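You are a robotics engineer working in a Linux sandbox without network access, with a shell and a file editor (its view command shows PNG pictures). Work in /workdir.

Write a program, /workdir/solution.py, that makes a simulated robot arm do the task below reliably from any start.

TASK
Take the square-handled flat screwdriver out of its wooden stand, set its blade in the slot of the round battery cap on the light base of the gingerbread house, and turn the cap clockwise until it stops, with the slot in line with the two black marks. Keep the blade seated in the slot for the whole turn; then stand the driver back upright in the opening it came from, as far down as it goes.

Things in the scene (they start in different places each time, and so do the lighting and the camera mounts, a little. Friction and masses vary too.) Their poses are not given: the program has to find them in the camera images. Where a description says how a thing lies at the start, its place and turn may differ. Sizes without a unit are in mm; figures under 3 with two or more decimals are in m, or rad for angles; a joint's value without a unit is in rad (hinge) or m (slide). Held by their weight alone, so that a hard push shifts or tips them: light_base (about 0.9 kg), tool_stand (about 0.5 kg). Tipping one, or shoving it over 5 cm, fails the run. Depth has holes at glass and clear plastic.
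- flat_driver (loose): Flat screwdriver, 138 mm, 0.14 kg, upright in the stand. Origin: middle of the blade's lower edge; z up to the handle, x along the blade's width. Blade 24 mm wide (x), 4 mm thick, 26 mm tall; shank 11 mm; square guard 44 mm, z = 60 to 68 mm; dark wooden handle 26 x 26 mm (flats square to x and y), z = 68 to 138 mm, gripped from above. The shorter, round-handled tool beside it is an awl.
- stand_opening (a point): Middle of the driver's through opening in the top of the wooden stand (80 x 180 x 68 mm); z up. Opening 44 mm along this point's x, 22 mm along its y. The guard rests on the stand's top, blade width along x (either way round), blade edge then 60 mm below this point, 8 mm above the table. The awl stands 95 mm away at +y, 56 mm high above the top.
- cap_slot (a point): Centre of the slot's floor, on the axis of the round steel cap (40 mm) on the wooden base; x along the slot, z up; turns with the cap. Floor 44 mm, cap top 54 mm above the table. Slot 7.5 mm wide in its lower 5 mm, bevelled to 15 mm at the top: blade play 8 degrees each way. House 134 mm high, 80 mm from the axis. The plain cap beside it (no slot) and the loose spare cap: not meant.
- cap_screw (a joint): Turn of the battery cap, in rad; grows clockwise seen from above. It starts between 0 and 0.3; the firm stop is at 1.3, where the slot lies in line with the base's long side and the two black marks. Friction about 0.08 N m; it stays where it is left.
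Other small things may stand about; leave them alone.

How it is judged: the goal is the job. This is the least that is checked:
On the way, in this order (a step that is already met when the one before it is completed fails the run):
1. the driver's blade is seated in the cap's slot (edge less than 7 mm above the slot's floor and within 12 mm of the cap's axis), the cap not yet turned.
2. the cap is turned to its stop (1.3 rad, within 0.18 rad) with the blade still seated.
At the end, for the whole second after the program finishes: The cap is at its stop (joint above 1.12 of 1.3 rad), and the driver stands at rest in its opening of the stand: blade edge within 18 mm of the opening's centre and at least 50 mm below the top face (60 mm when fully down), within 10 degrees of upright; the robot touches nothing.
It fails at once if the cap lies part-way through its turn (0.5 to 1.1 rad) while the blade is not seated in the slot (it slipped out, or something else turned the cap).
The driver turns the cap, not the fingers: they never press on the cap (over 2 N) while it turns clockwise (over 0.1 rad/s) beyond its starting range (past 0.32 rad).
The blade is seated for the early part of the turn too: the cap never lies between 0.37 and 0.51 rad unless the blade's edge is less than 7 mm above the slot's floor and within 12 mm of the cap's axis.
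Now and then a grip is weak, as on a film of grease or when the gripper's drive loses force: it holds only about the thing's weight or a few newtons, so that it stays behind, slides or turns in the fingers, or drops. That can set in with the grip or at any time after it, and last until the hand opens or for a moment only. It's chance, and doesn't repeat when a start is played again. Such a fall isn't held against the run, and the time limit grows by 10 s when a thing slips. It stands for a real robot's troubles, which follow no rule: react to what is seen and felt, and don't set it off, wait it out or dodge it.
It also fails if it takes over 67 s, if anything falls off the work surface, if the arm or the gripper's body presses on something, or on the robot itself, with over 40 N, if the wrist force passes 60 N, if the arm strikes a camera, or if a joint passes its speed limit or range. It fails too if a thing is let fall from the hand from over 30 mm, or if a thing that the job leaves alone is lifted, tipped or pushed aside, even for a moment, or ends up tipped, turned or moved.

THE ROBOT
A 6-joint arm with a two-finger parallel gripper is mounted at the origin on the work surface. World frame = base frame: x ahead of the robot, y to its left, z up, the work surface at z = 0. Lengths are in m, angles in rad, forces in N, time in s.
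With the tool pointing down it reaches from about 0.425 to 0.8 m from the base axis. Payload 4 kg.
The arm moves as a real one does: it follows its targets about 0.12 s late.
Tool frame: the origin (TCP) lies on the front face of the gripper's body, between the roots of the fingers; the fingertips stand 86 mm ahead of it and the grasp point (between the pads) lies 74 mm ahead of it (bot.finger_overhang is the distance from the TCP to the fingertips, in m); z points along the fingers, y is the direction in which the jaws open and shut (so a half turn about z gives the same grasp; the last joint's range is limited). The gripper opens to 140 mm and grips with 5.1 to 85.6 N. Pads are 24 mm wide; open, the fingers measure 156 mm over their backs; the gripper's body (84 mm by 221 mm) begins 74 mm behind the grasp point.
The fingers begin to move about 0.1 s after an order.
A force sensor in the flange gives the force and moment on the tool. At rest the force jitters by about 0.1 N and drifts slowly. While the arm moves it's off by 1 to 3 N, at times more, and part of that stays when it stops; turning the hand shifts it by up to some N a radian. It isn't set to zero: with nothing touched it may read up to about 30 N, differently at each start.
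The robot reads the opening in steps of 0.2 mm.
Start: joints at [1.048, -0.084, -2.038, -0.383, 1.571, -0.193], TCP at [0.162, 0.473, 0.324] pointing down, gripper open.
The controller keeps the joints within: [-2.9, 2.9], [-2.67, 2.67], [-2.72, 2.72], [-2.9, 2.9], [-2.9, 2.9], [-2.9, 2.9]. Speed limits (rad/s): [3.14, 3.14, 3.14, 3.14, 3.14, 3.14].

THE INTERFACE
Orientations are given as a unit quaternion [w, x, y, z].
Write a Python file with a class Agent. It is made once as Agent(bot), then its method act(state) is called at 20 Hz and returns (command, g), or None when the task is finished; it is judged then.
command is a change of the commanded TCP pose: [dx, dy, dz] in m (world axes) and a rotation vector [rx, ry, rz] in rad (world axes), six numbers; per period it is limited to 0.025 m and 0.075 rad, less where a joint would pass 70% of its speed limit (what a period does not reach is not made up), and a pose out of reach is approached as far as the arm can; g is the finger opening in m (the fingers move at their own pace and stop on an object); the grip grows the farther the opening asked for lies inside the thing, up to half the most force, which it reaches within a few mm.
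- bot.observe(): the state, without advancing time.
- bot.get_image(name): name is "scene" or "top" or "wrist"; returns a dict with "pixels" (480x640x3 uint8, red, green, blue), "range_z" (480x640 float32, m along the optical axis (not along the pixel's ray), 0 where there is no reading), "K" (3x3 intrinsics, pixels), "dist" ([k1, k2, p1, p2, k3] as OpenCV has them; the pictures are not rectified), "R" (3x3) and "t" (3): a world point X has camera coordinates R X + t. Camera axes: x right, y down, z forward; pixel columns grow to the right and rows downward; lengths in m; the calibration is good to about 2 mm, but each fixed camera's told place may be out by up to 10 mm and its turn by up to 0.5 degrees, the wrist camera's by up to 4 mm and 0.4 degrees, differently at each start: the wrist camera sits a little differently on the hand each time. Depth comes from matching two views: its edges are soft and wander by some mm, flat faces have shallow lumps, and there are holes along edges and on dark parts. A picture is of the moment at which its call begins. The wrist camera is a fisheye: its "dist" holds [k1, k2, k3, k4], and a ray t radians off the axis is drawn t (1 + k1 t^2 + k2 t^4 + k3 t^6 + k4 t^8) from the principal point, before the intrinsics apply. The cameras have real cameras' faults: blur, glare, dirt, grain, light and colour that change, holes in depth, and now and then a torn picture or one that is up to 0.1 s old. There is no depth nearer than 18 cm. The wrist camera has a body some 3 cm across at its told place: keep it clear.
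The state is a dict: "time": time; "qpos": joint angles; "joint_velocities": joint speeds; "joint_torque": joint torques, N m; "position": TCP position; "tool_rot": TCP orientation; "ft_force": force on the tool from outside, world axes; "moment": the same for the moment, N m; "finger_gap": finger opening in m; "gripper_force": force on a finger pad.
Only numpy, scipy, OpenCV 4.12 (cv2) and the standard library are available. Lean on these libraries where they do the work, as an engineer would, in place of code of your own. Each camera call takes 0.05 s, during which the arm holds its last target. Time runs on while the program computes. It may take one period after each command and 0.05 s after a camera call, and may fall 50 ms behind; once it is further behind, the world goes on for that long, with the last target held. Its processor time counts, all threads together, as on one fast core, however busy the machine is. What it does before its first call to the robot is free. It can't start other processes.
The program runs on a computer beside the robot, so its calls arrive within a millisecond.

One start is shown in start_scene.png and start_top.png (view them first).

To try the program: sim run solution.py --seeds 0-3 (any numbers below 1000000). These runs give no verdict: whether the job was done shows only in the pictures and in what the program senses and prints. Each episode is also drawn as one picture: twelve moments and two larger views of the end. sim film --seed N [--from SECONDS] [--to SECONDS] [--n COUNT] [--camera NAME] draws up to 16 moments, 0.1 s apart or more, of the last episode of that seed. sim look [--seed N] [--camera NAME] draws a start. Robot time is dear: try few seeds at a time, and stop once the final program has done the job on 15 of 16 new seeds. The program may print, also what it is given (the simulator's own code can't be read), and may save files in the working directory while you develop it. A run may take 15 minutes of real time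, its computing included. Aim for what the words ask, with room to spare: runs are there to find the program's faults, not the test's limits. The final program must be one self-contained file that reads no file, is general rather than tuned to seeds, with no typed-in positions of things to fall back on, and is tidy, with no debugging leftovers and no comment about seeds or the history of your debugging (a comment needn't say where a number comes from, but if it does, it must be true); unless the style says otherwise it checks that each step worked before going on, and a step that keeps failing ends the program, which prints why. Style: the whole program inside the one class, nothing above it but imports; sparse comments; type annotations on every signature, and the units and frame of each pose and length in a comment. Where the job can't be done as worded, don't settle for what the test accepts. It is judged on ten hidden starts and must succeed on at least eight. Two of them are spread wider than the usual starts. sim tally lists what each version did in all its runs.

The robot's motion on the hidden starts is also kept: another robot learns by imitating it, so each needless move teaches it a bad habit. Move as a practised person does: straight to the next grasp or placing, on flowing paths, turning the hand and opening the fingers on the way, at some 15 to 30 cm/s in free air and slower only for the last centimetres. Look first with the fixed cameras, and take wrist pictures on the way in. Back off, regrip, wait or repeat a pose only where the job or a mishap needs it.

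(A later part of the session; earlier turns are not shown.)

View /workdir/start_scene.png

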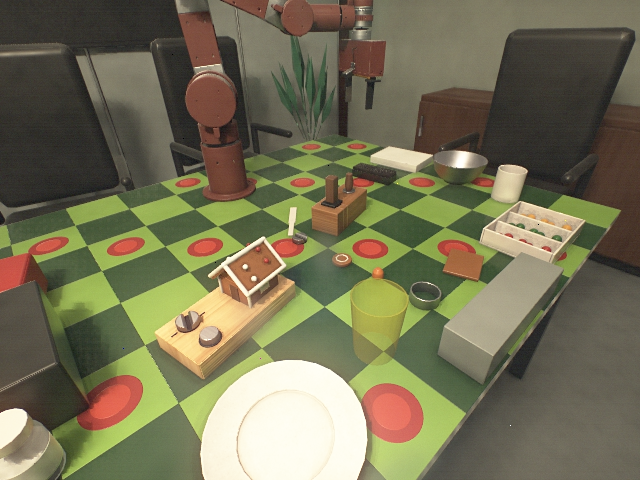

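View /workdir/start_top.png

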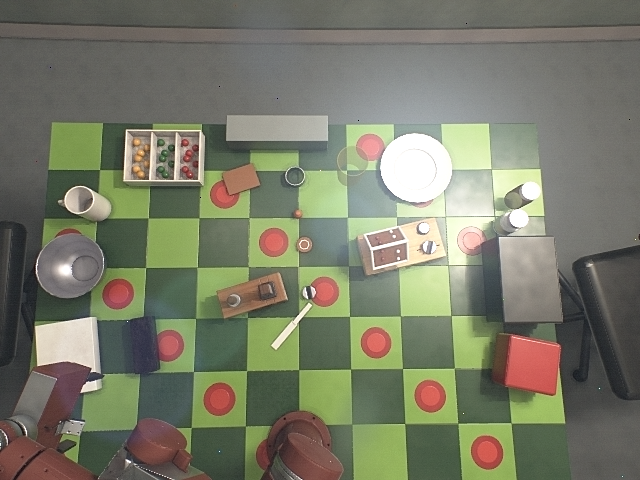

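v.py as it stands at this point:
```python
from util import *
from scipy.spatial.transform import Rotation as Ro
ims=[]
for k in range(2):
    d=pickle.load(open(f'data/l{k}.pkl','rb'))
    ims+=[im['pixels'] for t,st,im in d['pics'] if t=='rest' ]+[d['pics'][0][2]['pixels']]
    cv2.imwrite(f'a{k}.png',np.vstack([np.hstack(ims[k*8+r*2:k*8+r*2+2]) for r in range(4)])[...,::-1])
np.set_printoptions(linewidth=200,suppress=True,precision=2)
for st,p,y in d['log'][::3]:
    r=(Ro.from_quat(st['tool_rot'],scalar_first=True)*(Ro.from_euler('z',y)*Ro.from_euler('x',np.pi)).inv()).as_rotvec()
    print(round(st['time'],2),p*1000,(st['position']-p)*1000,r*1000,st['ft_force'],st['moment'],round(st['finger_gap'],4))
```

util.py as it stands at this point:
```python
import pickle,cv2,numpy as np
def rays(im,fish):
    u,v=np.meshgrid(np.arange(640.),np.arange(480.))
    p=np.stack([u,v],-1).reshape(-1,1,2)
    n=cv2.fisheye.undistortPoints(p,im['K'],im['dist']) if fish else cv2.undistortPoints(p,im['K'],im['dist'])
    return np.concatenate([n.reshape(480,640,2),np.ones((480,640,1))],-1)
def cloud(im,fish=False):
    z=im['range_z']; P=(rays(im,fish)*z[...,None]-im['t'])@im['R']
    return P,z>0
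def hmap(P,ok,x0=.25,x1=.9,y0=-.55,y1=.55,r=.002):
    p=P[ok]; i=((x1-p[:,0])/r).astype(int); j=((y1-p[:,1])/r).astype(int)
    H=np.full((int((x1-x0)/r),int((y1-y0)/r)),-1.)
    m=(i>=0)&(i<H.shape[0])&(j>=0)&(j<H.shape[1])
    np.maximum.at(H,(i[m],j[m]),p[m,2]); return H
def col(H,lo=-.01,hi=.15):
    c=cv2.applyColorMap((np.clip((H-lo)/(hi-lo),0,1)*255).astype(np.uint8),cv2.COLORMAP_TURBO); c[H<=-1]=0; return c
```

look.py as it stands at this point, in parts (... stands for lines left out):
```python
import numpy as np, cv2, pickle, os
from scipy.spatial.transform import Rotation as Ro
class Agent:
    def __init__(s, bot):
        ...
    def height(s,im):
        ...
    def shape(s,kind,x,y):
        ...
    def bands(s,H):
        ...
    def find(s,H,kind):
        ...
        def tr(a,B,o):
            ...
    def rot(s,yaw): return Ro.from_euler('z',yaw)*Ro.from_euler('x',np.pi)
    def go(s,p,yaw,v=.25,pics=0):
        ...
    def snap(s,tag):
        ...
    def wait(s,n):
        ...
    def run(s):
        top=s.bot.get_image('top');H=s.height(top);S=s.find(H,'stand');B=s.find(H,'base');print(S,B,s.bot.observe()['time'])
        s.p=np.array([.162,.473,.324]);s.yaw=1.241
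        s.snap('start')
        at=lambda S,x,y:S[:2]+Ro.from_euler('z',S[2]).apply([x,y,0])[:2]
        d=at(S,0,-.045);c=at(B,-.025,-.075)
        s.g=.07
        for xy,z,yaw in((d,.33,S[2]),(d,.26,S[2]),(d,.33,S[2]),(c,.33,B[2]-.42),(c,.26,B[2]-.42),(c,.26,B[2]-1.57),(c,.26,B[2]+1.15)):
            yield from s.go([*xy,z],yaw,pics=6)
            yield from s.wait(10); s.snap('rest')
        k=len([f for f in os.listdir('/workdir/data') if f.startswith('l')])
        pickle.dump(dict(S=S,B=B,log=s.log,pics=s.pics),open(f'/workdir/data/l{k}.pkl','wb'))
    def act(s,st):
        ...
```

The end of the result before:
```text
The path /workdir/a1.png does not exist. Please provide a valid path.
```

```bash
cd /workdir; ls -la data/l*; df -h . | tail -1; rm data/l*; python3 - <<'E'
s=open('look.py').read()
s=s.replace("""        pickle.dump(dict(S=S,B=B,log=s.log,pics=s.pics),open(f'/workdir/data/l{k}.pkl','wb'))
""","""        os.mkdir(f'/workdir/data/l{k}')
        pickle.dump(dict(S=S,B=B,log=s.log),open(f'/workdir/data/l{k}/log.pkl','wb'))
        for i,p in enumerate(s.pics): pickle.dump(p,open(f'/workdir/data/l{k}/p{i:03}.pkl','wb'))
""")
open('look.py','w').write(s)
E
cat >> util.py <<'E'
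import glob
def load(n):
    d=pickle.load(open(f'data/{n}/log.pkl','rb')); d['pics']=[pickle.load(open(f,'rb')) for f in sorted(glob.glob(f'data/{n}/p*.pkl'))]; return d
E
sim run look.py --seeds 0-0; sim run look.py --seeds 3-3; sed -i "s/d=pickle.load.*/d=load(f'l{k}')/" v.py; python3 v.py
```

View /workdir/a0.png

View /workdir/a1.png

```text
-rw-r--r-- 1 agent agent 67108864 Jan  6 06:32 data/l0.pkl
-rw-r--r-- 1 agent agent 67108864 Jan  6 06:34 data/l1.pkl
/dev/vda        252G  2.1G   80G   3% /
seed 0: ran (19.72 s, 0.17 s of it while the program computed)
  peaks (forces smoothed over 0.04 s; joint_speed as a share of its limit): {'wrist_N': 2.94, 'joint_speed': 0.37}
  printed:
    [0.53       0.27       0.23561945 0.61970218] [ 0.58       -0.28       -0.49741884  0.7184466 ] 0.225
seed 0 drawn, picture: /workdir/pics/film_15_0.png
1 run
seed 3: ran (20.86 s, 0.16 s of it while the program computed)
  peaks (forces smoothed over 0.04 s; joint_speed as a share of its limit): {'wrist_N': 2.96, 'joint_speed': 0.37}
  printed:
    [ 0.45       -0.175      -0.36651914  0.72675086] [0.555      0.29       0.10471976 0.72197019] 0.2083
seed 3 drawn, picture: /workdir/pics/film_16_3.png
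1 run
0.0 [162.1  472.74 324.  ] [-1.98 -2.76 -5.4 ] [-12.16   7.05   0.64] [3.72 0.04 0.46] [-0.   -0.05 -0.02] 0.1404
0.41 [163.6  468.94 324.04] [-3.42  0.93 -5.09] [-11.52   6.85   9.24] [ 3.44  0.26 -0.12] [ 0.01 -0.03 -0.02] 0.1356
0.56 [166.78 460.87 324.11] [-4.33  7.15 -1.98] [-5.12  3.14 19.96] [3.28 0.26 0.87] [ 0.02 -0.04 -0.03] 0.1054
0.76 [171.53 448.82 324.21] [-5.17 12.09 -0.16] [-0.76  0.6  28.78] [ 3.22  0.63 -0.1 ] [ 0.02 -0.03 -0.03] 0.0716
0.91 [177.71 433.14 324.35] [-6.72 16.45  0.1 ] [-0.38  0.31 38.69] [ 3.82  1.39 -0.38] [ 0.   -0.04 -0.02] 0.0701
1.11 [185.2  414.12 324.51] [-7.68 19.66  0.56] [ 0.51 -0.25 45.46] [ 4.36  0.78 -0.23] [ 0.05 -0.04 -0.04] 0.0699
1.26 [193.88 392.09 324.7 ] [-9.34 23.54  0.35] [-0.01  0.02 54.95] [ 3.63 -0.61 -0.04] [ 0.   -0.03 -0.03] 0.0699
1.46 [203.62 367.36 324.92] [-10.01  25.75   0.69] [ 0.73 -0.53 59.67] [5.08 0.53 0.34] [ 0.05 -0.06 -0.02] 0.0699
1.61 [214.3  340.25 325.15] [-11.6   29.33   0.54] [ 0.37 -0.36 68.55] [ 3.19 -0.68  1.87] [-0.01 -0.03 -0.01] 0.0699
1.81 [225.8  311.09 325.41] [-11.94  30.45   0.87] [ 1.2  -1.01 70.  ] [ 4.7  -0.18 -0.37] [ 0.03 -0.06 -0.03] 0.0699
1.96 [237.98 280.18 325.68] [-13.35  33.61   0.8 ] [ 1.   -1.08 77.89] [ 5.12 -1.7  -0.01] [-0.02 -0.05 -0.02] 0.0699
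2.16 [250.72 247.84 325.96] [-13.34  33.83   1.08] [ 1.6  -1.99 78.09] [ 3.65 -0.06  0.09] [ 0.02 -0.08 -0.02] 0.0699
2.31 [263.9  214.39 326.25] [-14.53  36.61   1.01] [ 1.42 -2.22 84.87] [ 5.34 -0.67 -0.3 ] [-0.02 -0.05 -0.01] 0.0699
2.51 [277.39 180.15 326.55] [-14.21  35.93   1.2 ] [ 1.51 -3.19 83.  ] [ 3.68 -1.08  0.07] [-0.03 -0.08 -0.02] 0.0699
2.66 [291.07 145.43 326.85] [-15.09  38.24   1.18] [ 1.3  -3.54 88.26] [ 5.4  -0.52 -1.71] [-0.03 -0.04 -0.01] 0.0699
2.86 [304.81 110.56 327.15] [-14.56  36.74   1.27] [ 0.82 -4.09 84.55] [ 4.84 -1.8   0.2 ] [-0.08 -0.06 -0.02] 0.0699
3.01 [318.49  75.84 327.45] [-15.13  38.43   1.23] [ 0.49 -4.32 88.12] [ 3.66 -1.32  0.31] [-0.04 -0.08 -0.02] 0.0699
3.21 [331.98  41.6  327.75] [-15.01  36.22   0.6 ] [-0.04 -2.74 82.86] [ 3.56 -2.59  0.22] [-0.09 -0.05 -0.02] 0.0699
3.36 [345.16   8.15 328.04] [-15.24  37.25   0.68] [-0.23 -2.78 84.69] [ 3.92 -3.08 -0.76] [-0.05 -0.06 -0.02] 0.0699
3.56 [357.9  -24.19 328.32] [-14.39  34.45   0.5 ] [-0.42 -1.86 78.05] [ 2.77 -1.3   0.73] [-0.09 -0.02 -0.  ] 0.0699
3.71 [370.08 -55.1  328.59] [-14.24  34.64   0.7 ] [-0.48 -2.   78.14] [ 4.52 -1.27  0.33] [-0.05 -0.04 -0.01] 0.0699
3.91 [381.57 -84.26 328.85] [-13.19  31.35   0.34] [-0.23 -0.67 71.31] [ 3.94 -0.84  0.6 ] [-0.08 -0.   -0.01] 0.0699
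4.06 [ 392.25 -111.37  329.08] [-12.68  30.59   0.6 ] [-0.3  -0.93 69.46] [ 4.48 -3.73  1.12] [-0.08 -0.06 -0.01] 0.0699
4.26 [ 401.99 -136.1   329.3 ] [-11.38  26.86   0.19] [ 0.24  0.29 60.67] [ 4.2  -2.41 -0.07] [-0.05  0.   -0.  ] 0.0699
4.41 [ 410.67 -158.13  329.49] [-10.54  25.05   0.41] [ 0.1   0.03 56.65] [ 4.27 -2.11 -0.01] [-0.11 -0.05 -0.  ] 0.0699
4.61 [ 418.17 -177.15  329.65] [-8.72 21.01  0.16] [ 0.57  0.51 47.28] [ 3.88 -1.47  0.18] [-0.03 -0.04 -0.01] 0.0699
4.76 [ 424.35 -192.84  329.79] [-7.53 18.17  0.32] [ 0.29  0.4  41.11] [ 3.54 -2.22 -0.6 ] [-0.1  -0.05 -0.01] 0.0699
4.96 [ 429.09 -204.88  329.89] [-5.49 13.69  0.15] [ 0.69  0.54 30.74] [ 3.27 -1.66 -0.38] [-0.03 -0.03 -0.  ] 0.0699
5.11 [ 432.28 -212.96  329.96] [-3.81  9.52  0.4 ] [ 0.15  0.13 21.84] [ 4.08 -3.82 -0.06] [-0.1  -0.05 -0.01] 0.0699
5.31 [ 433.77 -216.75  330.  ] [-1.82  4.63  0.23] [ 0.51  0.38 10.34] [ 4.1  -2.45 -0.31] [-0.05 -0.05 -0.  ] 0.0699
5.46 [ 433.87 -217.01  330.  ] [-0.38  0.87  0.42] [0.14 0.08 1.93] [ 3.8  -2.81  0.25] [-0.1  -0.06 -0.01] 0.0699
5.61 [ 433.87 -217.01  330.  ] [-0.11  0.27  0.43] [0.21 0.04 0.35] [ 3.79 -2.5   0.13] [-0.07 -0.05  0.  ] 0.0699
5.76 [ 433.87 -217.01  330.  ] [-0.06  0.23  0.53] [ 0.03 -0.14  0.28] [ 3.96 -2.4   0.11] [-0.07 -0.05 -0.01] 0.0699
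5.91 [ 433.87 -217.01  327.6 ] [-0.04  0.18  2.95] [ 0.05 -0.16  0.18] [ 3.74 -2.47 -0.02] [-0.07 -0.05 -0.  ] 0.0699
6.11 [ 433.87 -217.01  300.81] [ 0.95 -0.62 29.02] [-3.97 -5.2   0.12] [ 3.84 -2.76  3.04] [-0.08 -0.04  0.  ] 0.0699
6.26 [ 433.87 -217.01  268.83] [ 1.04 -0.7  37.08] [-3.42 -4.58  0.13] [ 3.29 -0.81  1.31] [-0.07 -0.04 -0.  ] 0.0699
6.46 [ 433.87 -217.01  260.  ] [ 0.53 -0.37 12.31] [-0.77 -1.12 -0.  ] [ 4.8  -3.35  2.01] [-0.1  -0.13 -0.  ] 0.0699
6.61 [ 433.87 -217.01  260.  ] [-0.62  0.26 -0.31] [ 2.93  3.81 -0.37] [ 3.57 -2.32 -0.74] [-0.05 -0.02  0.  ] 0.0699
6.76 [ 433.87 -217.01  260.  ] [ 0.25 -0.43  1.11] [-0.83 -0.91 -0.37] [ 3.82 -2.33  0.09] [-0.09 -0.03 -0.01] 0.0699
6.91 [ 433.87 -217.01  260.  ] [ 0.16 -0.37  0.97] [-0.67 -0.73 -0.38] [ 3.61 -3.02  0.31] [-0.09 -0.05 -0.01] 0.0699
7.11 [ 433.87 -217.01  278.15] [ -0.26  -0.02 -17.44] [ 0.35  0.48 -0.38] [ 4.17 -2.97 -0.2 ] [-0.11 -0.08 -0.  ] 0.0699
7.26 [ 433.87 -217.01  311.85] [ -1.25   0.75 -37.6 ] [ 4.54  5.85 -0.36] [ 3.67 -2.75 -2.43] [-0.07 -0.03 -0.  ] 0.0699
7.46 [ 433.87 -217.01  330.  ] [  0.61  -0.66 -15.45] [-3.89 -4.96 -0.28] [ 3.91 -3.07  1.01] [-0.11 -0.09 -0.  ] 0.0699
7.61 [ 433.87 -217.01  330.  ] [ 0.31 -0.42 -0.02] [-3.45 -4.29 -0.27] [ 3.4  -3.07  2.36] [-0.12 -0.06 -0.01] 0.0699
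7.76 [ 433.87 -217.01  330.  ] [-0.64  0.23 -0.54] [ 0.93  1.37 -0.43] [ 3.15 -2.92 -1.  ] [-0.06 -0.01 -0.01] 0.0699
7.91 [ 433.87 -217.01  330.  ] [-0.45  0.13 -0.02] [ 0.45  0.65 -0.36] [ 3.61 -2.99 -0.19] [-0.09 -0.04 -0.  ] 0.0699
8.11 [ 434.29 -215.29  330.  ] [-0.61 -1.64  0.39] [ 0.02  0.03 -0.31] [ 3.85 -2.92  0.1 ] [-0.08 -0.04  0.  ] 0.0699
8.26 [ 436.39 -206.64  330.  ] [-2.05 -8.82  0.33] [ 0.14  0.39 -1.65] [ 2.84 -3.    0.09] [-0.12 -0.04 -0.  ] 0.0699
8.46 [ 440.05 -191.51  330.  ] [ -2.88 -12.44   0.44] [ 0.45 -0.06 -0.48] [ 3.9  -1.86  0.19] [ 0.05 -0.07 -0.01] 0.0699
8.61 [ 445.07 -170.77  330.  ] [ -5.21 -21.65   0.46] [-0.02  0.13 -3.03] [ 3.95 -3.31 -0.11] [-0.09 -0.04 -0.01] 0.0699
8.81 [ 451.24 -145.32  330.  ] [ -4.93 -20.43   0.62] [ 0.69 -0.71  0.05] [ 4.07 -1.2   0.41] [ 0.15 -0.1   0.  ] 0.0699
8.96 [ 458.33 -116.04  330.  ] [ -7.46 -30.92   0.55] [-0.19 -0.01 -4.08] [ 5.05 -3.22 -0.19] [-0.06 -0.05 -0.  ] 0.0699
9.16 [466.14 -83.81 330.  ] [ -6.38 -26.18   0.64] [ 1.11 -0.82 -0.39] [4.74 0.06 0.33] [ 0.23 -0.1  -0.  ] 0.0699
9.31 [474.44 -49.51 330.  ] [ -9.36 -36.49   0.39] [-0.2   0.46 -4.93] [ 2.83 -4.1   0.94] [-0.04 -0.05 -0.01] 0.0699
9.51 [483.03 -14.04 330.  ] [ -7.89 -28.91   0.21] [ 1.74  0.81 -0.79] [ 5.24 -0.31  0.66] [ 0.26 -0.11  0.  ] 0.0699
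9.66 [491.7   21.73 330.  ] [-10.06 -38.38   0.21] [-0.1   1.35 -5.13] [ 3.03 -2.97  0.56] [-0.05 -0.04 -0.01] 0.0699
9.86 [500.22  56.91 330.  ] [ -7.95 -28.76   0.01] [ 1.66  1.53 -0.7 ] [ 4.12 -0.03  0.25] [ 0.25 -0.1  -0.  ] 0.0699
10.01 [508.38  90.61 330.  ] [ -9.64 -36.39   0.04] [-0.15  1.79 -4.6 ] [ 3.37 -2.87 -0.55] [-0.04 -0.04 -0.01] 0.0699
10.21 [515.97 121.96 330.  ] [ -7.26 -25.62  -0.33] [ 1.22  2.46 -0.5 ] [4.2  0.01 0.16] [ 0.22 -0.07 -0.  ] 0.0699
10.36 [522.78 150.06 330.  ] [ -8.02 -30.83   0.02] [-0.41  1.63 -4.19] [ 2.84 -3.13  0.05] [-0.03 -0.03 -0.  ] 0.0699
10.56 [528.59 174.04 330.  ] [ -5.28 -19.77  -0.14] [ 0.55  1.01 -0.68] [3.98 0.14 0.31] [ 0.16 -0.08 -0.01] 0.0699
10.71 [533.18 193.   330.  ] [ -5.23 -21.2    0.29] [-0.15  0.34 -3.14] [ 4.55 -2.43 -0.36] [-0.03 -0.04 -0.01] 0.0699
10.91 [536.35 206.07 330.  ] [ -2.79 -10.47   0.  ] [ 0.23  0.85 -0.05] [ 3.71 -1.68  0.28] [ 0.08 -0.07 -0.01] 0.0699
11.06 [537.87 212.36 330.  ] [-1.9  -7.47  0.35] [-0.02  0.25 -1.  ] [ 3.2  -2.13  0.79] [-0.03 -0.05 -0.  ] 0.0699
11.26 [537.98 212.8  330.  ] [-0.24 -0.46  0.25] [-0.11  0.43  0.15] [ 3.68 -2.82 -0.12] [-0.05 -0.05 -0.01] 0.0699
11.41 [537.98 212.8  330.  ] [-0.06 -0.17  0.49] [-0.09 -0.03 -0.31] [ 3.69 -2.94 -0.05] [-0.08 -0.05 -0.01] 0.0699
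11.56 [537.98 212.8  330.  ] [-0.04 -0.19  0.54] [-0.09 -0.1  -0.43] [ 3.51 -3.14 -0.37] [-0.08 -0.05 -0.01] 0.0699
11.71 [537.98 212.8  327.6 ] [-0.05 -0.08  2.97] [-0.08 -0.17 -0.22] [ 3.4  -2.78 -0.03] [-0.07 -0.04 -0.02] 0.0699
11.91 [537.98 212.8  300.81] [ 0.74  0.26 28.64] [ 0.84 -4.46  0.05] [ 4.22 -3.17  1.96] [-0.07 -0.04 -0.01] 0.0699
12.06 [537.98 212.8  268.83] [ 0.95  0.33 36.95] [ 0.81 -4.41  0.12] [ 3.62 -2.78  0.42] [-0.08 -0.05 -0.01] 0.0699
12.26 [537.98 212.8  260.  ] [ 0.13  0.38 11.64] [-0.08  0.6   0.45] [ 3.99 -1.96  2.9 ] [-0.03 -0.11 -0.01] 0.0699
12.41 [537.98 212.8  260.  ] [-1.04  0.03 -1.04] [-1.35  6.2   0.28] [ 3.43 -2.85 -1.16] [-0.07 -0.   -0.01] 0.0699
12.56 [537.98 212.8  260.  ] [0.17 0.25 0.74] [ 0.08 -0.44  0.2 ] [ 3.94 -2.54  0.03] [-0.07 -0.03 -0.  ] 0.0699
12.71 [537.98 212.8  260.  ] [0.26 0.23 0.99] [ 0.17 -1.01  0.15] [ 3.87 -2.43  0.2 ] [-0.07 -0.06 -0.  ] 0.0699
12.91 [537.98 212.8  260.  ] [0.03 0.23 0.65] [ 0.05 -0.27 33.19] [ 3.93 -2.31 -0.11] [-0.05 -0.04 -0.  ] 0.0699
13.06 [537.98 212.8  260.  ] [-0.08  0.18  0.5 ] [-0.02  0.03 92.69] [ 3.6  -2.85  0.1 ] [-0.06 -0.03 -0.  ] 0.0699
13.26 [537.98 212.8  260.  ] [-0.07  0.15  0.54] [ -0.03  -0.05 131.8 ] [ 2.77 -3.62 -0.61] [-0.08 -0.04  0.01] 0.0699
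13.41 [537.98 212.8  260.  ] [-0.07  0.17  0.54] [ -0.03  -0.05 174.5 ] [ 3.35 -3.57  0.46] [-0.07 -0.04  0.01] 0.0699
13.61 [537.98 212.8  260.  ] [-0.06  0.13  0.53] [ -0.07  -0.02 173.92] [ 2.88 -3.59 -1.27] [-0.09 -0.04  0.02] 0.0699
13.76 [537.98 212.8  260.  ] [-0.06  0.13  0.55] [ -0.06  -0.05 190.03] [ 2.   -4.24  1.1 ] [-0.1  -0.03  0.01] 0.0699
13.96 [537.98 212.8  260.  ] [-0.06  0.15  0.54] [ -0.05  -0.03 155.64] [ 1.93 -3.22  0.54] [-0.1  -0.02  0.02] 0.0699
14.11 [537.98 212.8  260.  ] [-0.07  0.14  0.53] [ -0.06  -0.02 139.02] [ 1.26 -2.75  0.02] [-0.09 -0.02  0.01] 0.0699
14.31 [537.98 212.8  260.  ] [-0.07  0.16  0.55] [-0.04 -0.07 76.85] [ 2.41 -2.94 -0.21] [-0.08 -0.03  0.02] 0.0699
14.46 [537.98 212.8  260.  ] [-0.07  0.15  0.55] [-0.05 -0.07 25.66] [ 1.93 -2.95  0.13] [-0.09 -0.02  0.02] 0.0699
14.61 [537.98 212.8  260.  ] [-0.06  0.15  0.55] [-0.05 -0.06  2.98] [ 1.6  -3.13  0.09] [-0.09 -0.01  0.01] 0.0699
14.76 [537.98 212.8  260.  ] [-0.13  0.14  0.46] [-0.06  0.13  0.42] [ 1.4  -3.02 -0.1 ] [-0.08 -0.    0.01] 0.0699
14.91 [537.98 212.8  260.  ] [-0.12  0.16  0.48] [0.01 0.02 0.21] [ 1.42 -3.05  0.  ] [-0.09 -0.01  0.01] 0.0699
15.11 [537.98 212.8  260.  ] [-0.11  0.15  0.49] [  0.02   0.01 -14.83] [ 1.44 -2.95  0.01] [-0.08 -0.01  0.01] 0.0699
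15.26 [537.98 212.8  260.  ] [-0.1   0.14  0.49] [ -0.01   0.   -43.07] [ 1.34 -3.13  0.05] [-0.08 -0.01  0.01] 0.0699
15.46 [537.98 212.8  260.  ] [-0.09  0.15  0.51] [  0.03  -0.05 -66.02] [ 1.97 -3.46 -0.09] [-0.1  -0.02  0.01] 0.0699
15.61 [537.98 212.8  260.  ] [-0.11  0.16  0.49] [  0.01   0.   -95.77] [ 2.13 -3.02 -0.14] [-0.09 -0.02  0.02] 0.0699
15.81 [537.98 212.8  260.  ] [-0.09  0.14  0.49] [   0.03   -0.02 -108.74] [ 2.5  -3.37 -0.13] [-0.1  -0.02  0.01] 0.0699
15.96 [537.98 212.8  260.  ] [-0.11  0.16  0.5 ] [   0.02   -0.01 -137.46] [ 2.8  -3.67  0.09] [-0.1  -0.04  0.02] 0.0699
16.16 [537.98 212.8  260.  ] [-0.1   0.15  0.51] [   0.03   -0.03 -140.89] [ 2.63 -3.01 -0.26] [-0.09 -0.04  0.01] 0.0699
16.31 [537.98 212.8  260.  ] [-0.11  0.16  0.48] [   0.01    0.01 -167.48] [ 3.16 -3.53  0.7 ] [-0.09 -0.04  0.  ] 0.0699
16.51 [537.98 212.8  260.  ] [-0.1   0.15  0.49] [   0.06    0.01 -162.47] [ 2.39 -3.49  0.27] [-0.09 -0.04 -0.01] 0.0699
16.66 [537.98 212.8  260.  ] [-0.11  0.14  0.48] [   0.01    0.02 -185.86] [ 3.24 -3.13  0.55] [-0.09 -0.04  0.  ] 0.0699
16.86 [537.98 212.8  260.  ] [-0.09  0.15  0.5 ] [   0.05   -0.04 -173.44] [ 3.78 -2.33 -0.29] [-0.08 -0.05 -0.02] 0.0699
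17.01 [537.98 212.8  260.  ] [-0.11  0.15  0.48] [   0.03    0.03 -192.46] [ 4.18 -2.4   0.64] [-0.07 -0.05  0.  ] 0.0699
17.21 [537.98 212.8  260.  ] [-0.1   0.15  0.49] [   0.03    0.01 -173.75] [ 4.76 -2.46  0.14] [-0.06 -0.05 -0.02] 0.0699
17.36 [537.98 212.8  260.  ] [-0.11  0.16  0.48] [   0.05    0.03 -187.41] [ 4.3  -2.64  0.11] [-0.05 -0.06 -0.02] 0.0699
17.56 [537.98 212.8  260.  ] [-0.11  0.15  0.47] [   0.04    0.04 -163.42] [ 3.74 -1.56  0.33] [-0.05 -0.06 -0.02] 0.0699
17.71 [537.98 212.8  260.  ] [-0.1   0.17  0.49] [   0.07    0.01 -170.62] [ 5.55 -0.72  0.81] [-0.04 -0.06 -0.01] 0.0699
17.91 [537.98 212.8  260.  ] [-0.11  0.16  0.48] [   0.06    0.03 -142.5 ] [ 3.41 -0.88 -0.43] [-0.04 -0.05 -0.03] 0.0699
18.06 [537.98 212.8  260.  ] [-0.1   0.15  0.5 ] [   0.08   -0.01 -142.24] [ 3.96 -0.91 -0.17] [-0.04 -0.05 -0.02] 0.0699
18.26 [537.98 212.8  260.  ] [-0.1   0.16  0.5 ] [   0.08   -0.01 -110.95] [ 4.81 -0.16 -0.24] [-0.03 -0.06 -0.03] 0.0699
18.41 [537.98 212.8  260.  ] [-0.11  0.17  0.47] [   0.06    0.04 -102.06] [ 3.56 -0.37  0.38] [-0.03 -0.05 -0.03] 0.0699
18.61 [537.98 212.8  260.  ] [-0.1   0.17  0.5 ] [  0.08  -0.01 -68.8 ] [4.41 0.11 0.13] [-0.02 -0.05 -0.03] 0.0699
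18.76 [537.98 212.8  260.  ] [-0.11  0.17  0.49] [  0.08   0.01 -50.25] [ 3.55 -0.   -0.31] [-0.02 -0.04 -0.03] 0.0699
18.96 [537.98 212.8  260.  ] [-0.1   0.15  0.48] [  0.08   0.02 -16.16] [3.98 0.16 0.32] [-0.02 -0.04 -0.03] 0.0699
19.11 [537.98 212.8  260.  ] [-0.11  0.17  0.49] [ 0.08  0.01 -2.13] [ 3.68 -0.09  0.04] [-0.02 -0.04 -0.03] 0.0699
19.26 [537.98 212.8  260.  ] [-0.1   0.13  0.47] [ 0.08  0.03 -0.07] [ 3.6  -0.1   0.19] [-0.02 -0.04 -0.02] 0.0699
19.41 [537.98 212.8  260.  ] [-0.07  0.08  0.48] [0.08 0.02 0.02] [ 3.62 -0.11  0.22] [-0.03 -0.04 -0.02] 0.0699
```

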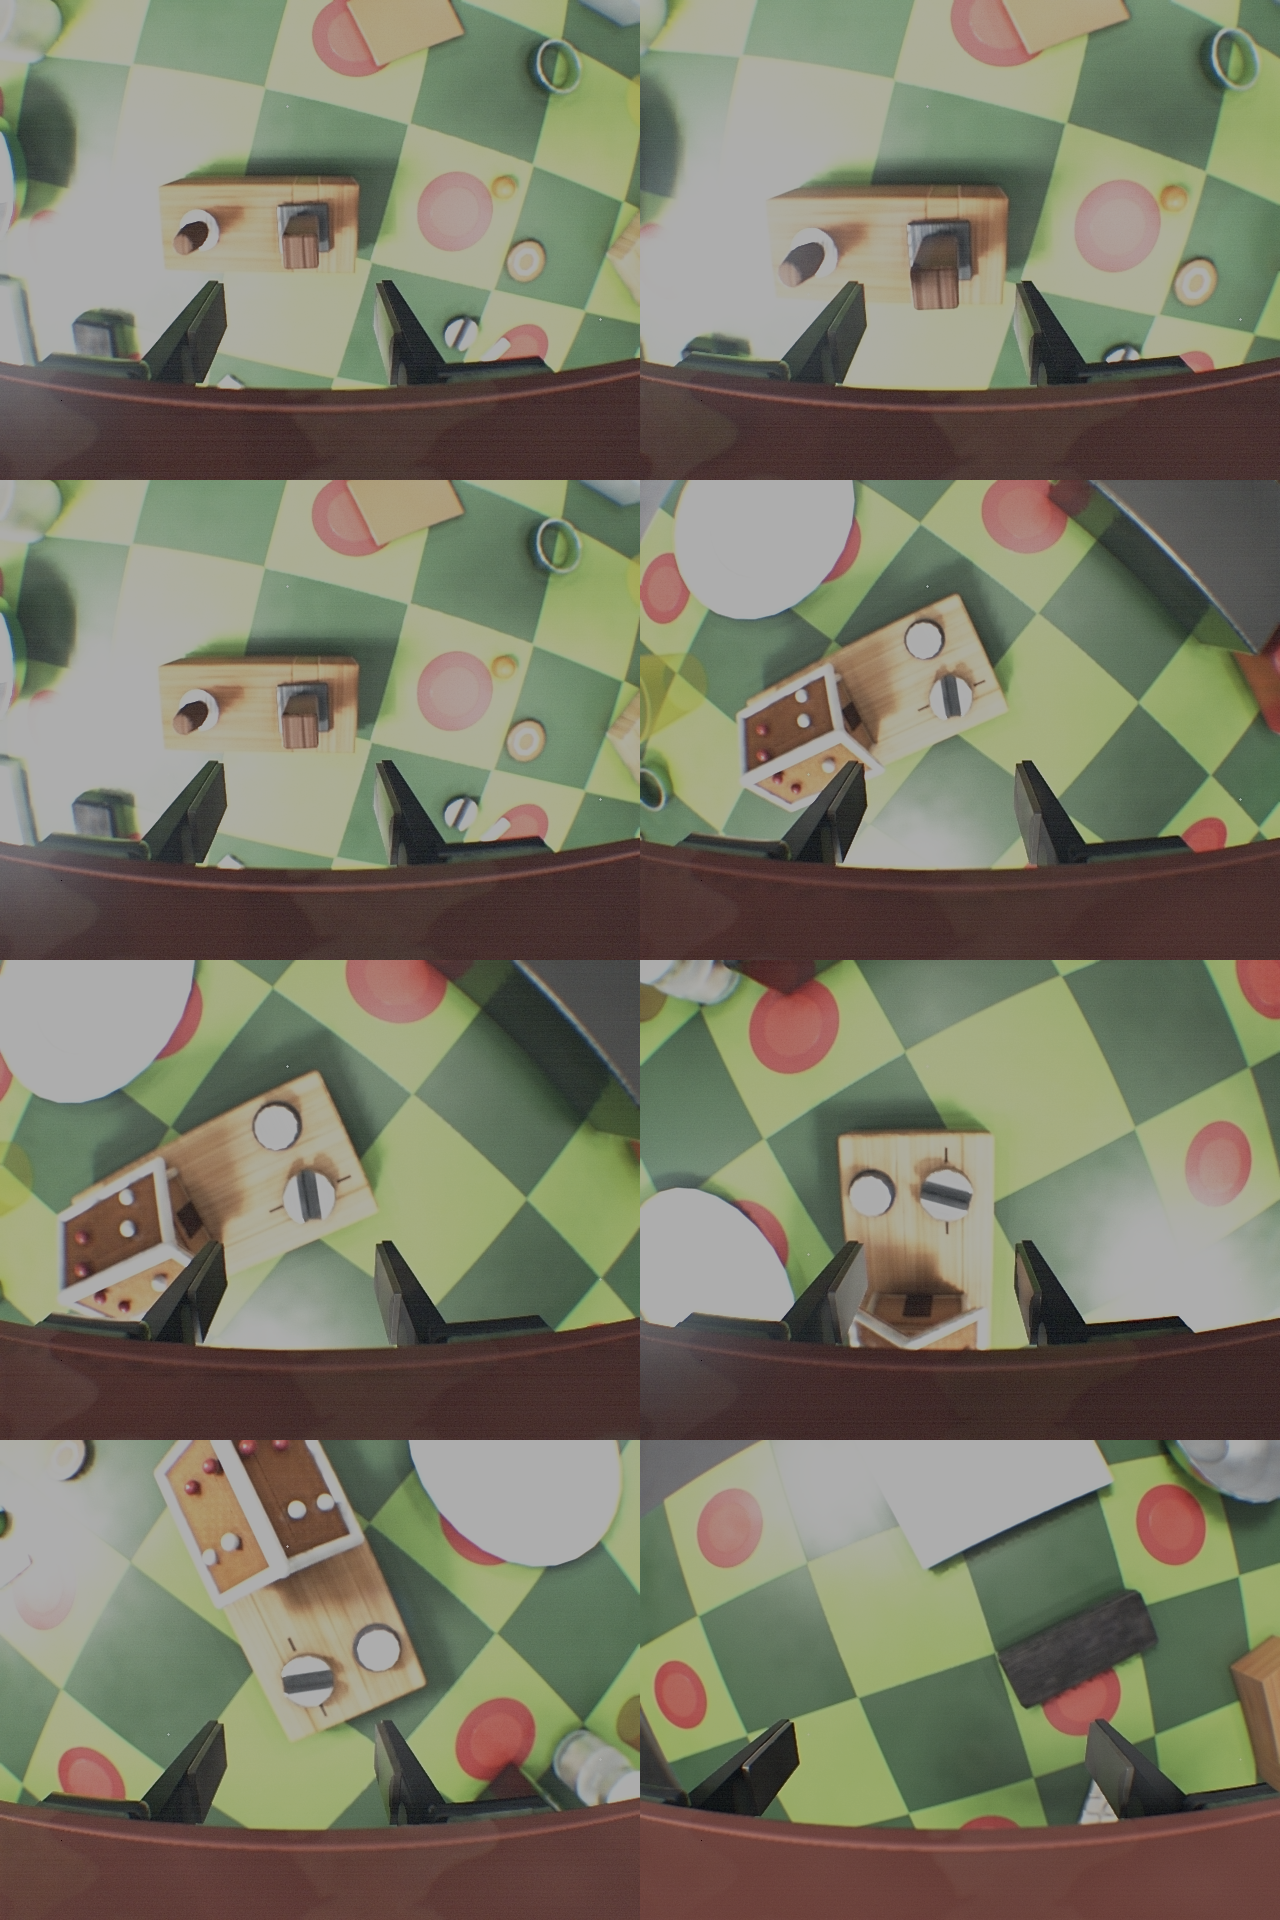

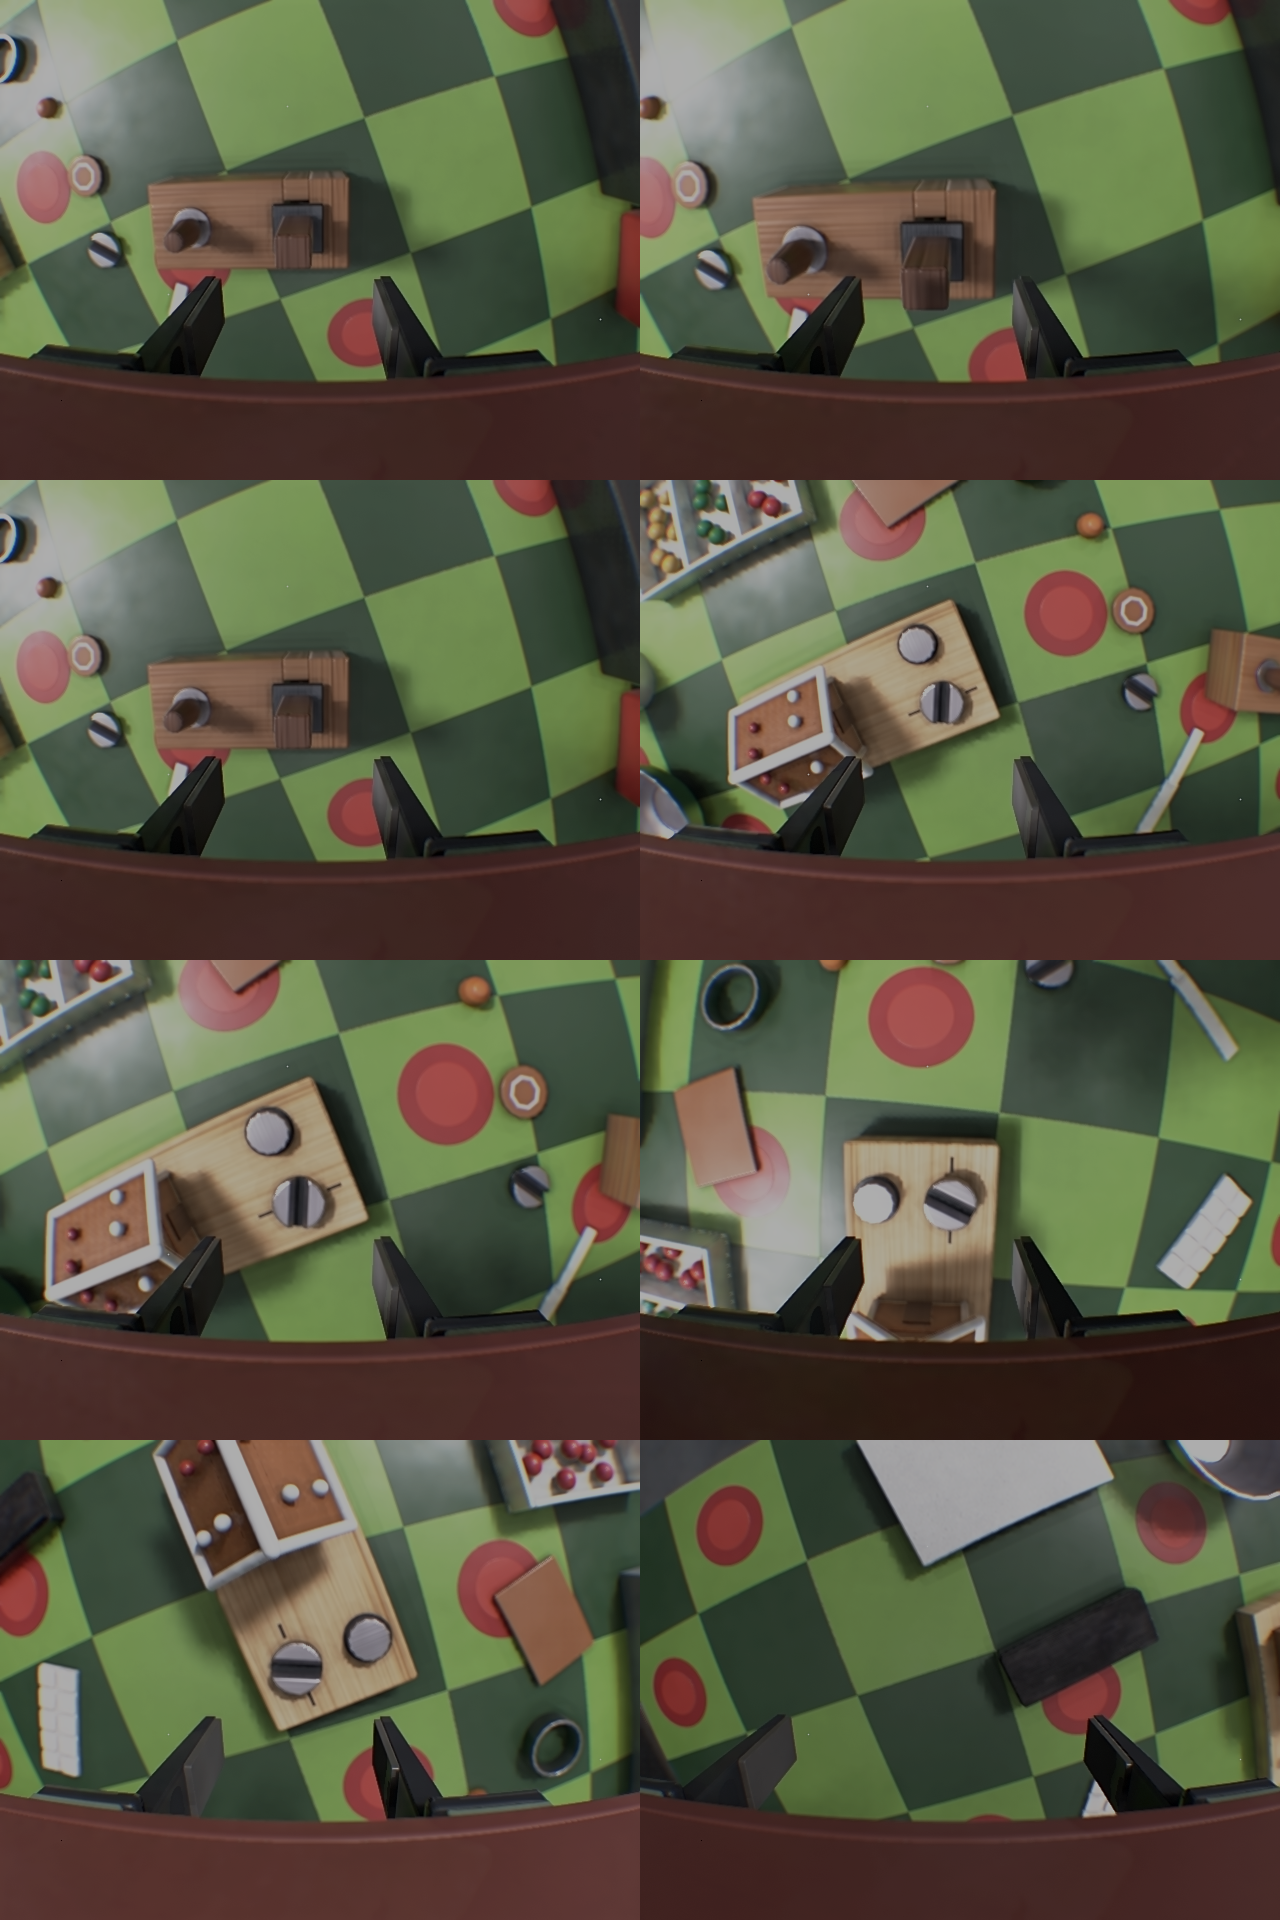

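```bash
cd /workdir; cat >> util.py <<'E'
from scipy.spatial.transform import Rotation as Ro
def proj(im,X,R=None,t=None):
    R=im['R'] if R is None else R; t=im['t'] if t is None else t
    c=X@R.T+t; r=np.hypot(c[...,0],c[...,1]); th=np.arctan2(r,c[...,2]); k=im['dist']
    s=th*(1+k[0]*th**2)/np.maximum(r,1e-9); K=im['K']
    return np.stack([K[0,0]*c[...,0]*s+K[0,2],K[1,1]*c[...,1]*s+K[1,2]],-1)
def ortho(im,c,yaw,z,hx,hy,r,R=None,t=None):
    i,j=np.mgrid[hx:-hx:-r,hy:-hy:-r]
    X=np.stack([c[0]+np.cos(yaw)*i-np.sin(yaw)*j,c[1]+np.sin(yaw)*i+np.cos(yaw)*j,z+0*i],-1)
    uv=proj(im,X,R,t).astype(np.float32); return cv2.remap(im['pixels'],uv,None,cv2.INTER_CUBIC)
E
cat > v.py <<'E'
from util import *
rows=[]
for k in range(2):
    d=load(f'l{k}'); P=[p for p in d['pics'] if p[0]=='rest']; B=d['B'];S=d['S']
    rows.append(np.hstack([ortho(P[i][2],B,B[2],.04,.075,.14,1/3000) for i in (4,5)]))
    rows.append(np.hstack([ortho(P[1][2],S,S[2],.068,.075,.14,1/3000),cv2.resize(P[1][2]['pixels'][260:410,160:440],None,fx=3,fy=3,interpolation=cv2.INTER_CUBIC)[:450,:840]]) if 1 else 0)
    print([r.shape for r in rows])
cv2.imwrite('a.png',np.vstack([r[:450,:1680] for r in rows])[...,::-1])
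E
python3 v.py
```

View /workdir/a.png

```text
[(450, 1682, 3), (450, 1681, 3)]
[(450, 1682, 3), (450, 1681, 3), (450, 1682, 3), (450, 1681, 3)]
```

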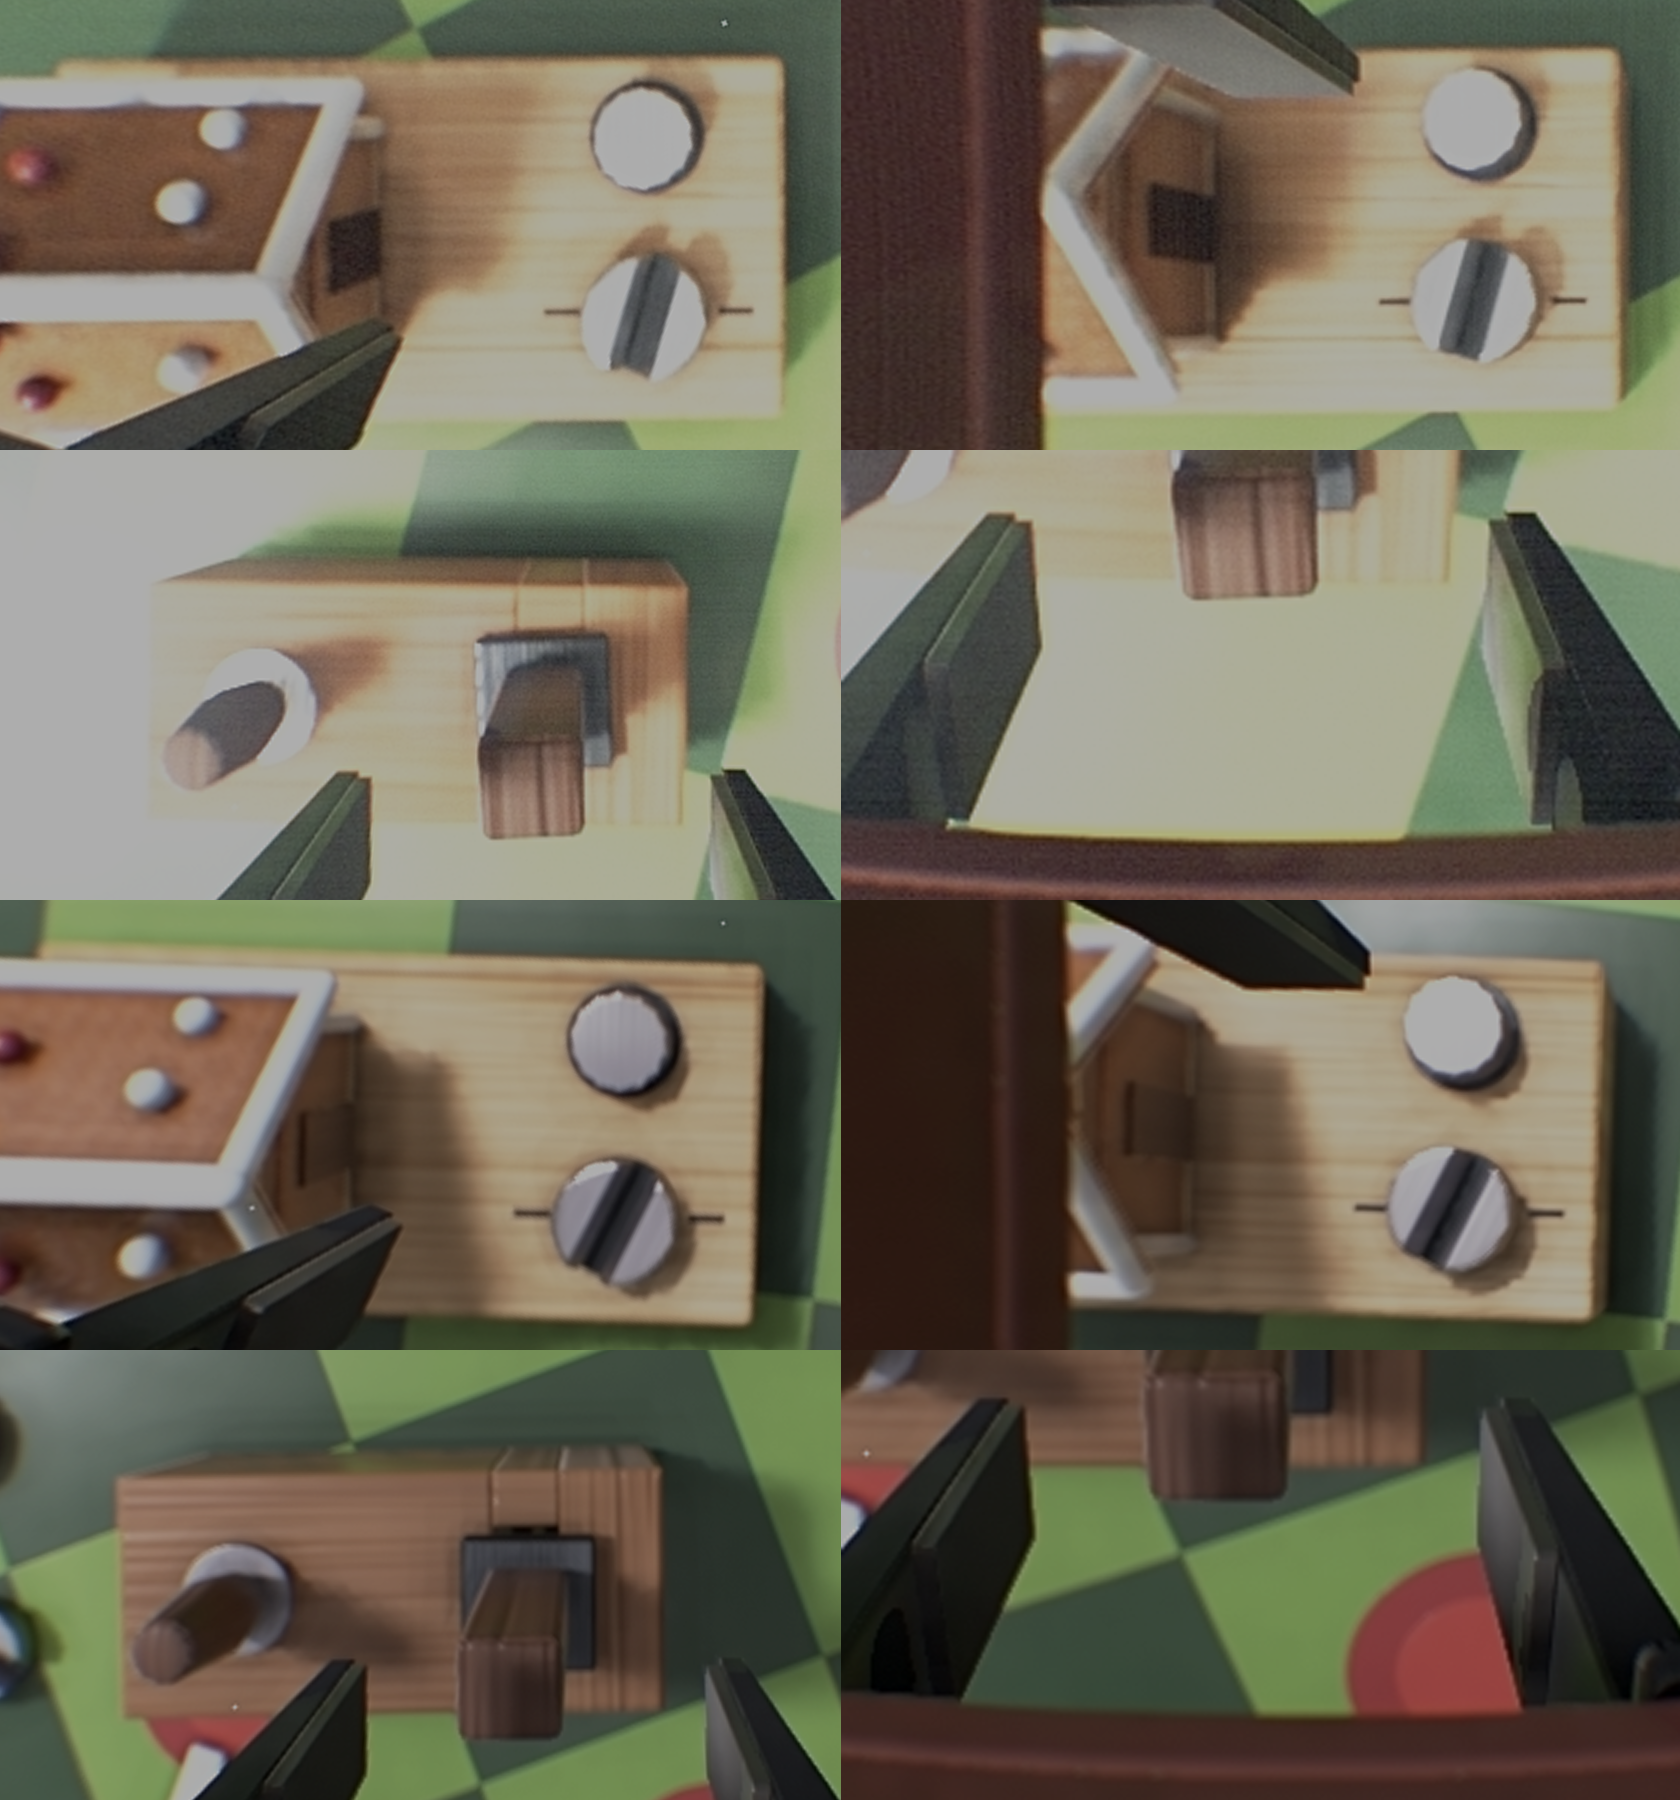

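```bash
cd /workdir; cat > cal.py <<'E'
from util import *
from scipy.optimize import least_squares
from scipy.cluster.hierarchy import fclusterdata
def tool(st): return Ro.from_quat(st['tool_rot'],scalar_first=True).as_matrix(),st['position']
def cam(st,im,x):
    Rt,p=tool(st); C=-im['R'].T@im['t']+Rt@x[:3]; Rc=(Rt@Ro.from_rotvec(x[3:]).as_matrix()@Rt.T@im['R'].T).T
    return Rc,-Rc@C
def back(im,uv,R,t,z=0):
    n=cv2.fisheye.undistortPoints(uv.reshape(-1,1,2).astype(float),im['K'],im['dist'])[:,0]
    d=np.c_[n,np.ones(len(n))]@R; C=-R.T@t; return C+d*((z-C[2])/d[:,2:])
def truth(P,verbose=True):
    obs=[]
    for i,(_,st,im) in enumerate(P):
        g=cv2.GaussianBlur(im['pixels'][...,1].astype(np.float32),(0,0),2)
        s=cv2.Sobel(g,-1,1,1)**2-cv2.Sobel(g,-1,2,0)*cv2.Sobel(g,-1,0,2)
        v,u=np.nonzero((s==cv2.dilate(s,np.ones((15,15))))&(s>8)); uv=np.c_[u,v].astype(np.float32)
        uv=uv[(u>10)&(u<630)&(v>10)&(v<350)]
        uv=cv2.cornerSubPix(cv2.GaussianBlur(im['pixels'][...,1].astype(np.float32),(0,0),1),uv[:,None].copy(),(5,5),(-1,-1),(3,30,.01))[:,0]
        for q in uv:
            a=cv2.getRectSubPix(im['pixels'],(13,13),tuple(map(float,q))).astype(float)
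            if (a[...,1]>a[...,0]).mean()>.95 and np.abs(a-a[::-1,::-1])[...,1].mean()<.25*a[...,1].std(): obs.append((i,*q))
    obs=np.array(obs); I=obs[:,0].astype(int)
    def W(x):
        o=np.zeros((len(obs),2))
        for i in set(I): o[I==i]=back(P[i][2],obs[I==i,1:],*cam(P[i][1],P[i][2],x))[:,:2]
        return o
    L=fclusterdata(W(np.zeros(6)),.015,'distance')
    def res(x):
        w=W(x);m=np.array([w[L==l].mean(0) for l in L]);return ((w-m)*1000).ravel()
    r=least_squares(res,np.zeros(6),loss='soft_l1',f_scale=.3,x_scale=1e-3)
    if verbose: print(len(obs),'rms',res(np.zeros(6)).std(),r.fun.std(),'truth mm/mrad',(r.x*1000).round(2))
    return r.x
if __name__=='__main__':
  for k in range(2):
    d=load(f'l{k}'); P=[p for p in d['pics'] if p[0]=='rest']
    x=truth(P); np.save(f'data/x{k}.npy',x)
    for tag,st,im in [d['pics'][0]]+P+d['pics'][3:12:2]:
      o=[]
      for xx in (np.zeros(6),x):
        R,t=cam(st,im,xx); Q,ok=cloud({**im,'R':R,'t':t},True); q=Q[ok&(abs(Q[...,2])<.012)]; Rt,p=tool(st)
        A=np.c_[((q-p)@Rt)[:,:2],np.ones(len(q))]; m=np.ones(len(q),bool)
        for tol in(.005,.003,.002,.002):
            c=np.linalg.lstsq(A[m],q[m,2],rcond=None)[0]; m=abs(A@c-q[:,2])<tol
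        o+=[(c*1000).round(2),((A@c-q[:,2])[m].std()*1000).round(2)]
      print(tag,st['position'][2].round(2),*o)
E
python3 cal.py
```

```text
20 rms 1.1672860572934434 0.10101351731748544 truth mm/mrad [  2.94  -7.04   2.52  -6.16   1.8  -62.21]
start 0.32 [-0.78 -4.2   2.37] 0.82 [ 1.1   1.1  -0.38] 0.82
rest 0.33 [-0.57 -4.45  2.32] 0.83 [ 1.14  1.69 -0.39] 0.83
rest 0.26 [-0.44 -4.46  2.15] 0.77 [ 1.28  1.68 -0.56] 0.77
rest 0.33 [-0.52 -4.42  2.33] 0.83 [ 1.19  1.7  -0.38] 0.83
rest 0.33 [ 0.26 -4.79  2.3 ] 0.83 [ 1.96  1.3  -0.41] 0.83
rest 0.26 [ 0.27 -4.67  2.11] 0.76 [ 1.98  1.43 -0.6 ] 0.76
rest 0.26 [ 0.87 -6.81  2.12] 0.77 [ 2.43 -0.75 -0.59] 0.77
rest 0.26 [-2.84 -5.15  2.12] 0.77 [-1.16  1.14 -0.57] 0.77
move 0.33 [-0.69 -4.37  2.36] 0.82 [ 1.03  1.8  -0.34] 0.82
move 0.33 [-0.6  -4.33  2.35] 0.82 [ 1.16  1.77 -0.35] 0.82
move 0.33 [-0.64 -4.41  2.34] 0.83 [ 1.1   1.77 -0.37] 0.83
move 0.33 [-0.67 -4.5   2.32] 0.83 [ 1.04  1.64 -0.39] 0.83
move 0.31 [-0.6  -4.51  2.25] 0.81 [ 1.12  1.92 -0.44] 0.81
37 rms 0.7115665717417966 0.06295168652355666 truth mm/mrad [ 1.35 -0.63  1.68 -2.48 -0.47 -6.26]
start 0.32 [-1.4  -1.72  1.65] 0.81 [-1.86  0.69 -0.03] 0.81
rest 0.33 [-1.49 -1.84  1.63] 0.83 [-1.96  0.65 -0.03] 0.83
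rest 0.26 [-1.45 -1.88  1.66] 0.77 [-1.92  0.62 -0.01] 0.77
rest 0.33 [-1.52 -1.78  1.62] 0.83 [-1.99  0.72 -0.04] 0.83
rest 0.33 [-0.14 -2.73  1.59] 0.83 [-0.61 -0.24 -0.08] 0.83
rest 0.26 [-0.06 -2.64  1.63] 0.78 [-0.54 -0.15 -0.04] 0.78
rest 0.26 [ 0.   -5.12  1.63] 0.78 [-0.49 -2.63 -0.03] 0.78
rest 0.26 [-2.96 -2.24  1.64] 0.77 [-3.43  0.26 -0.02] 0.77
move 0.33 [-1.17 -1.86  1.65] 0.82 [-1.65  0.63 -0.01] 0.82
move 0.33 [-1.3  -1.78  1.7 ] 0.82 [-1.78  0.72  0.04] 0.82
move 0.33 [-1.63 -1.79  1.74] 0.83 [-2.11  0.73  0.08] 0.83
move 0.33 [-1.82 -1.83  1.72] 0.83 [-2.3   0.69  0.06] 0.83
move 0.33 [-1.78 -1.9   1.69] 0.83 [-2.25  0.6   0.03] 0.83
```

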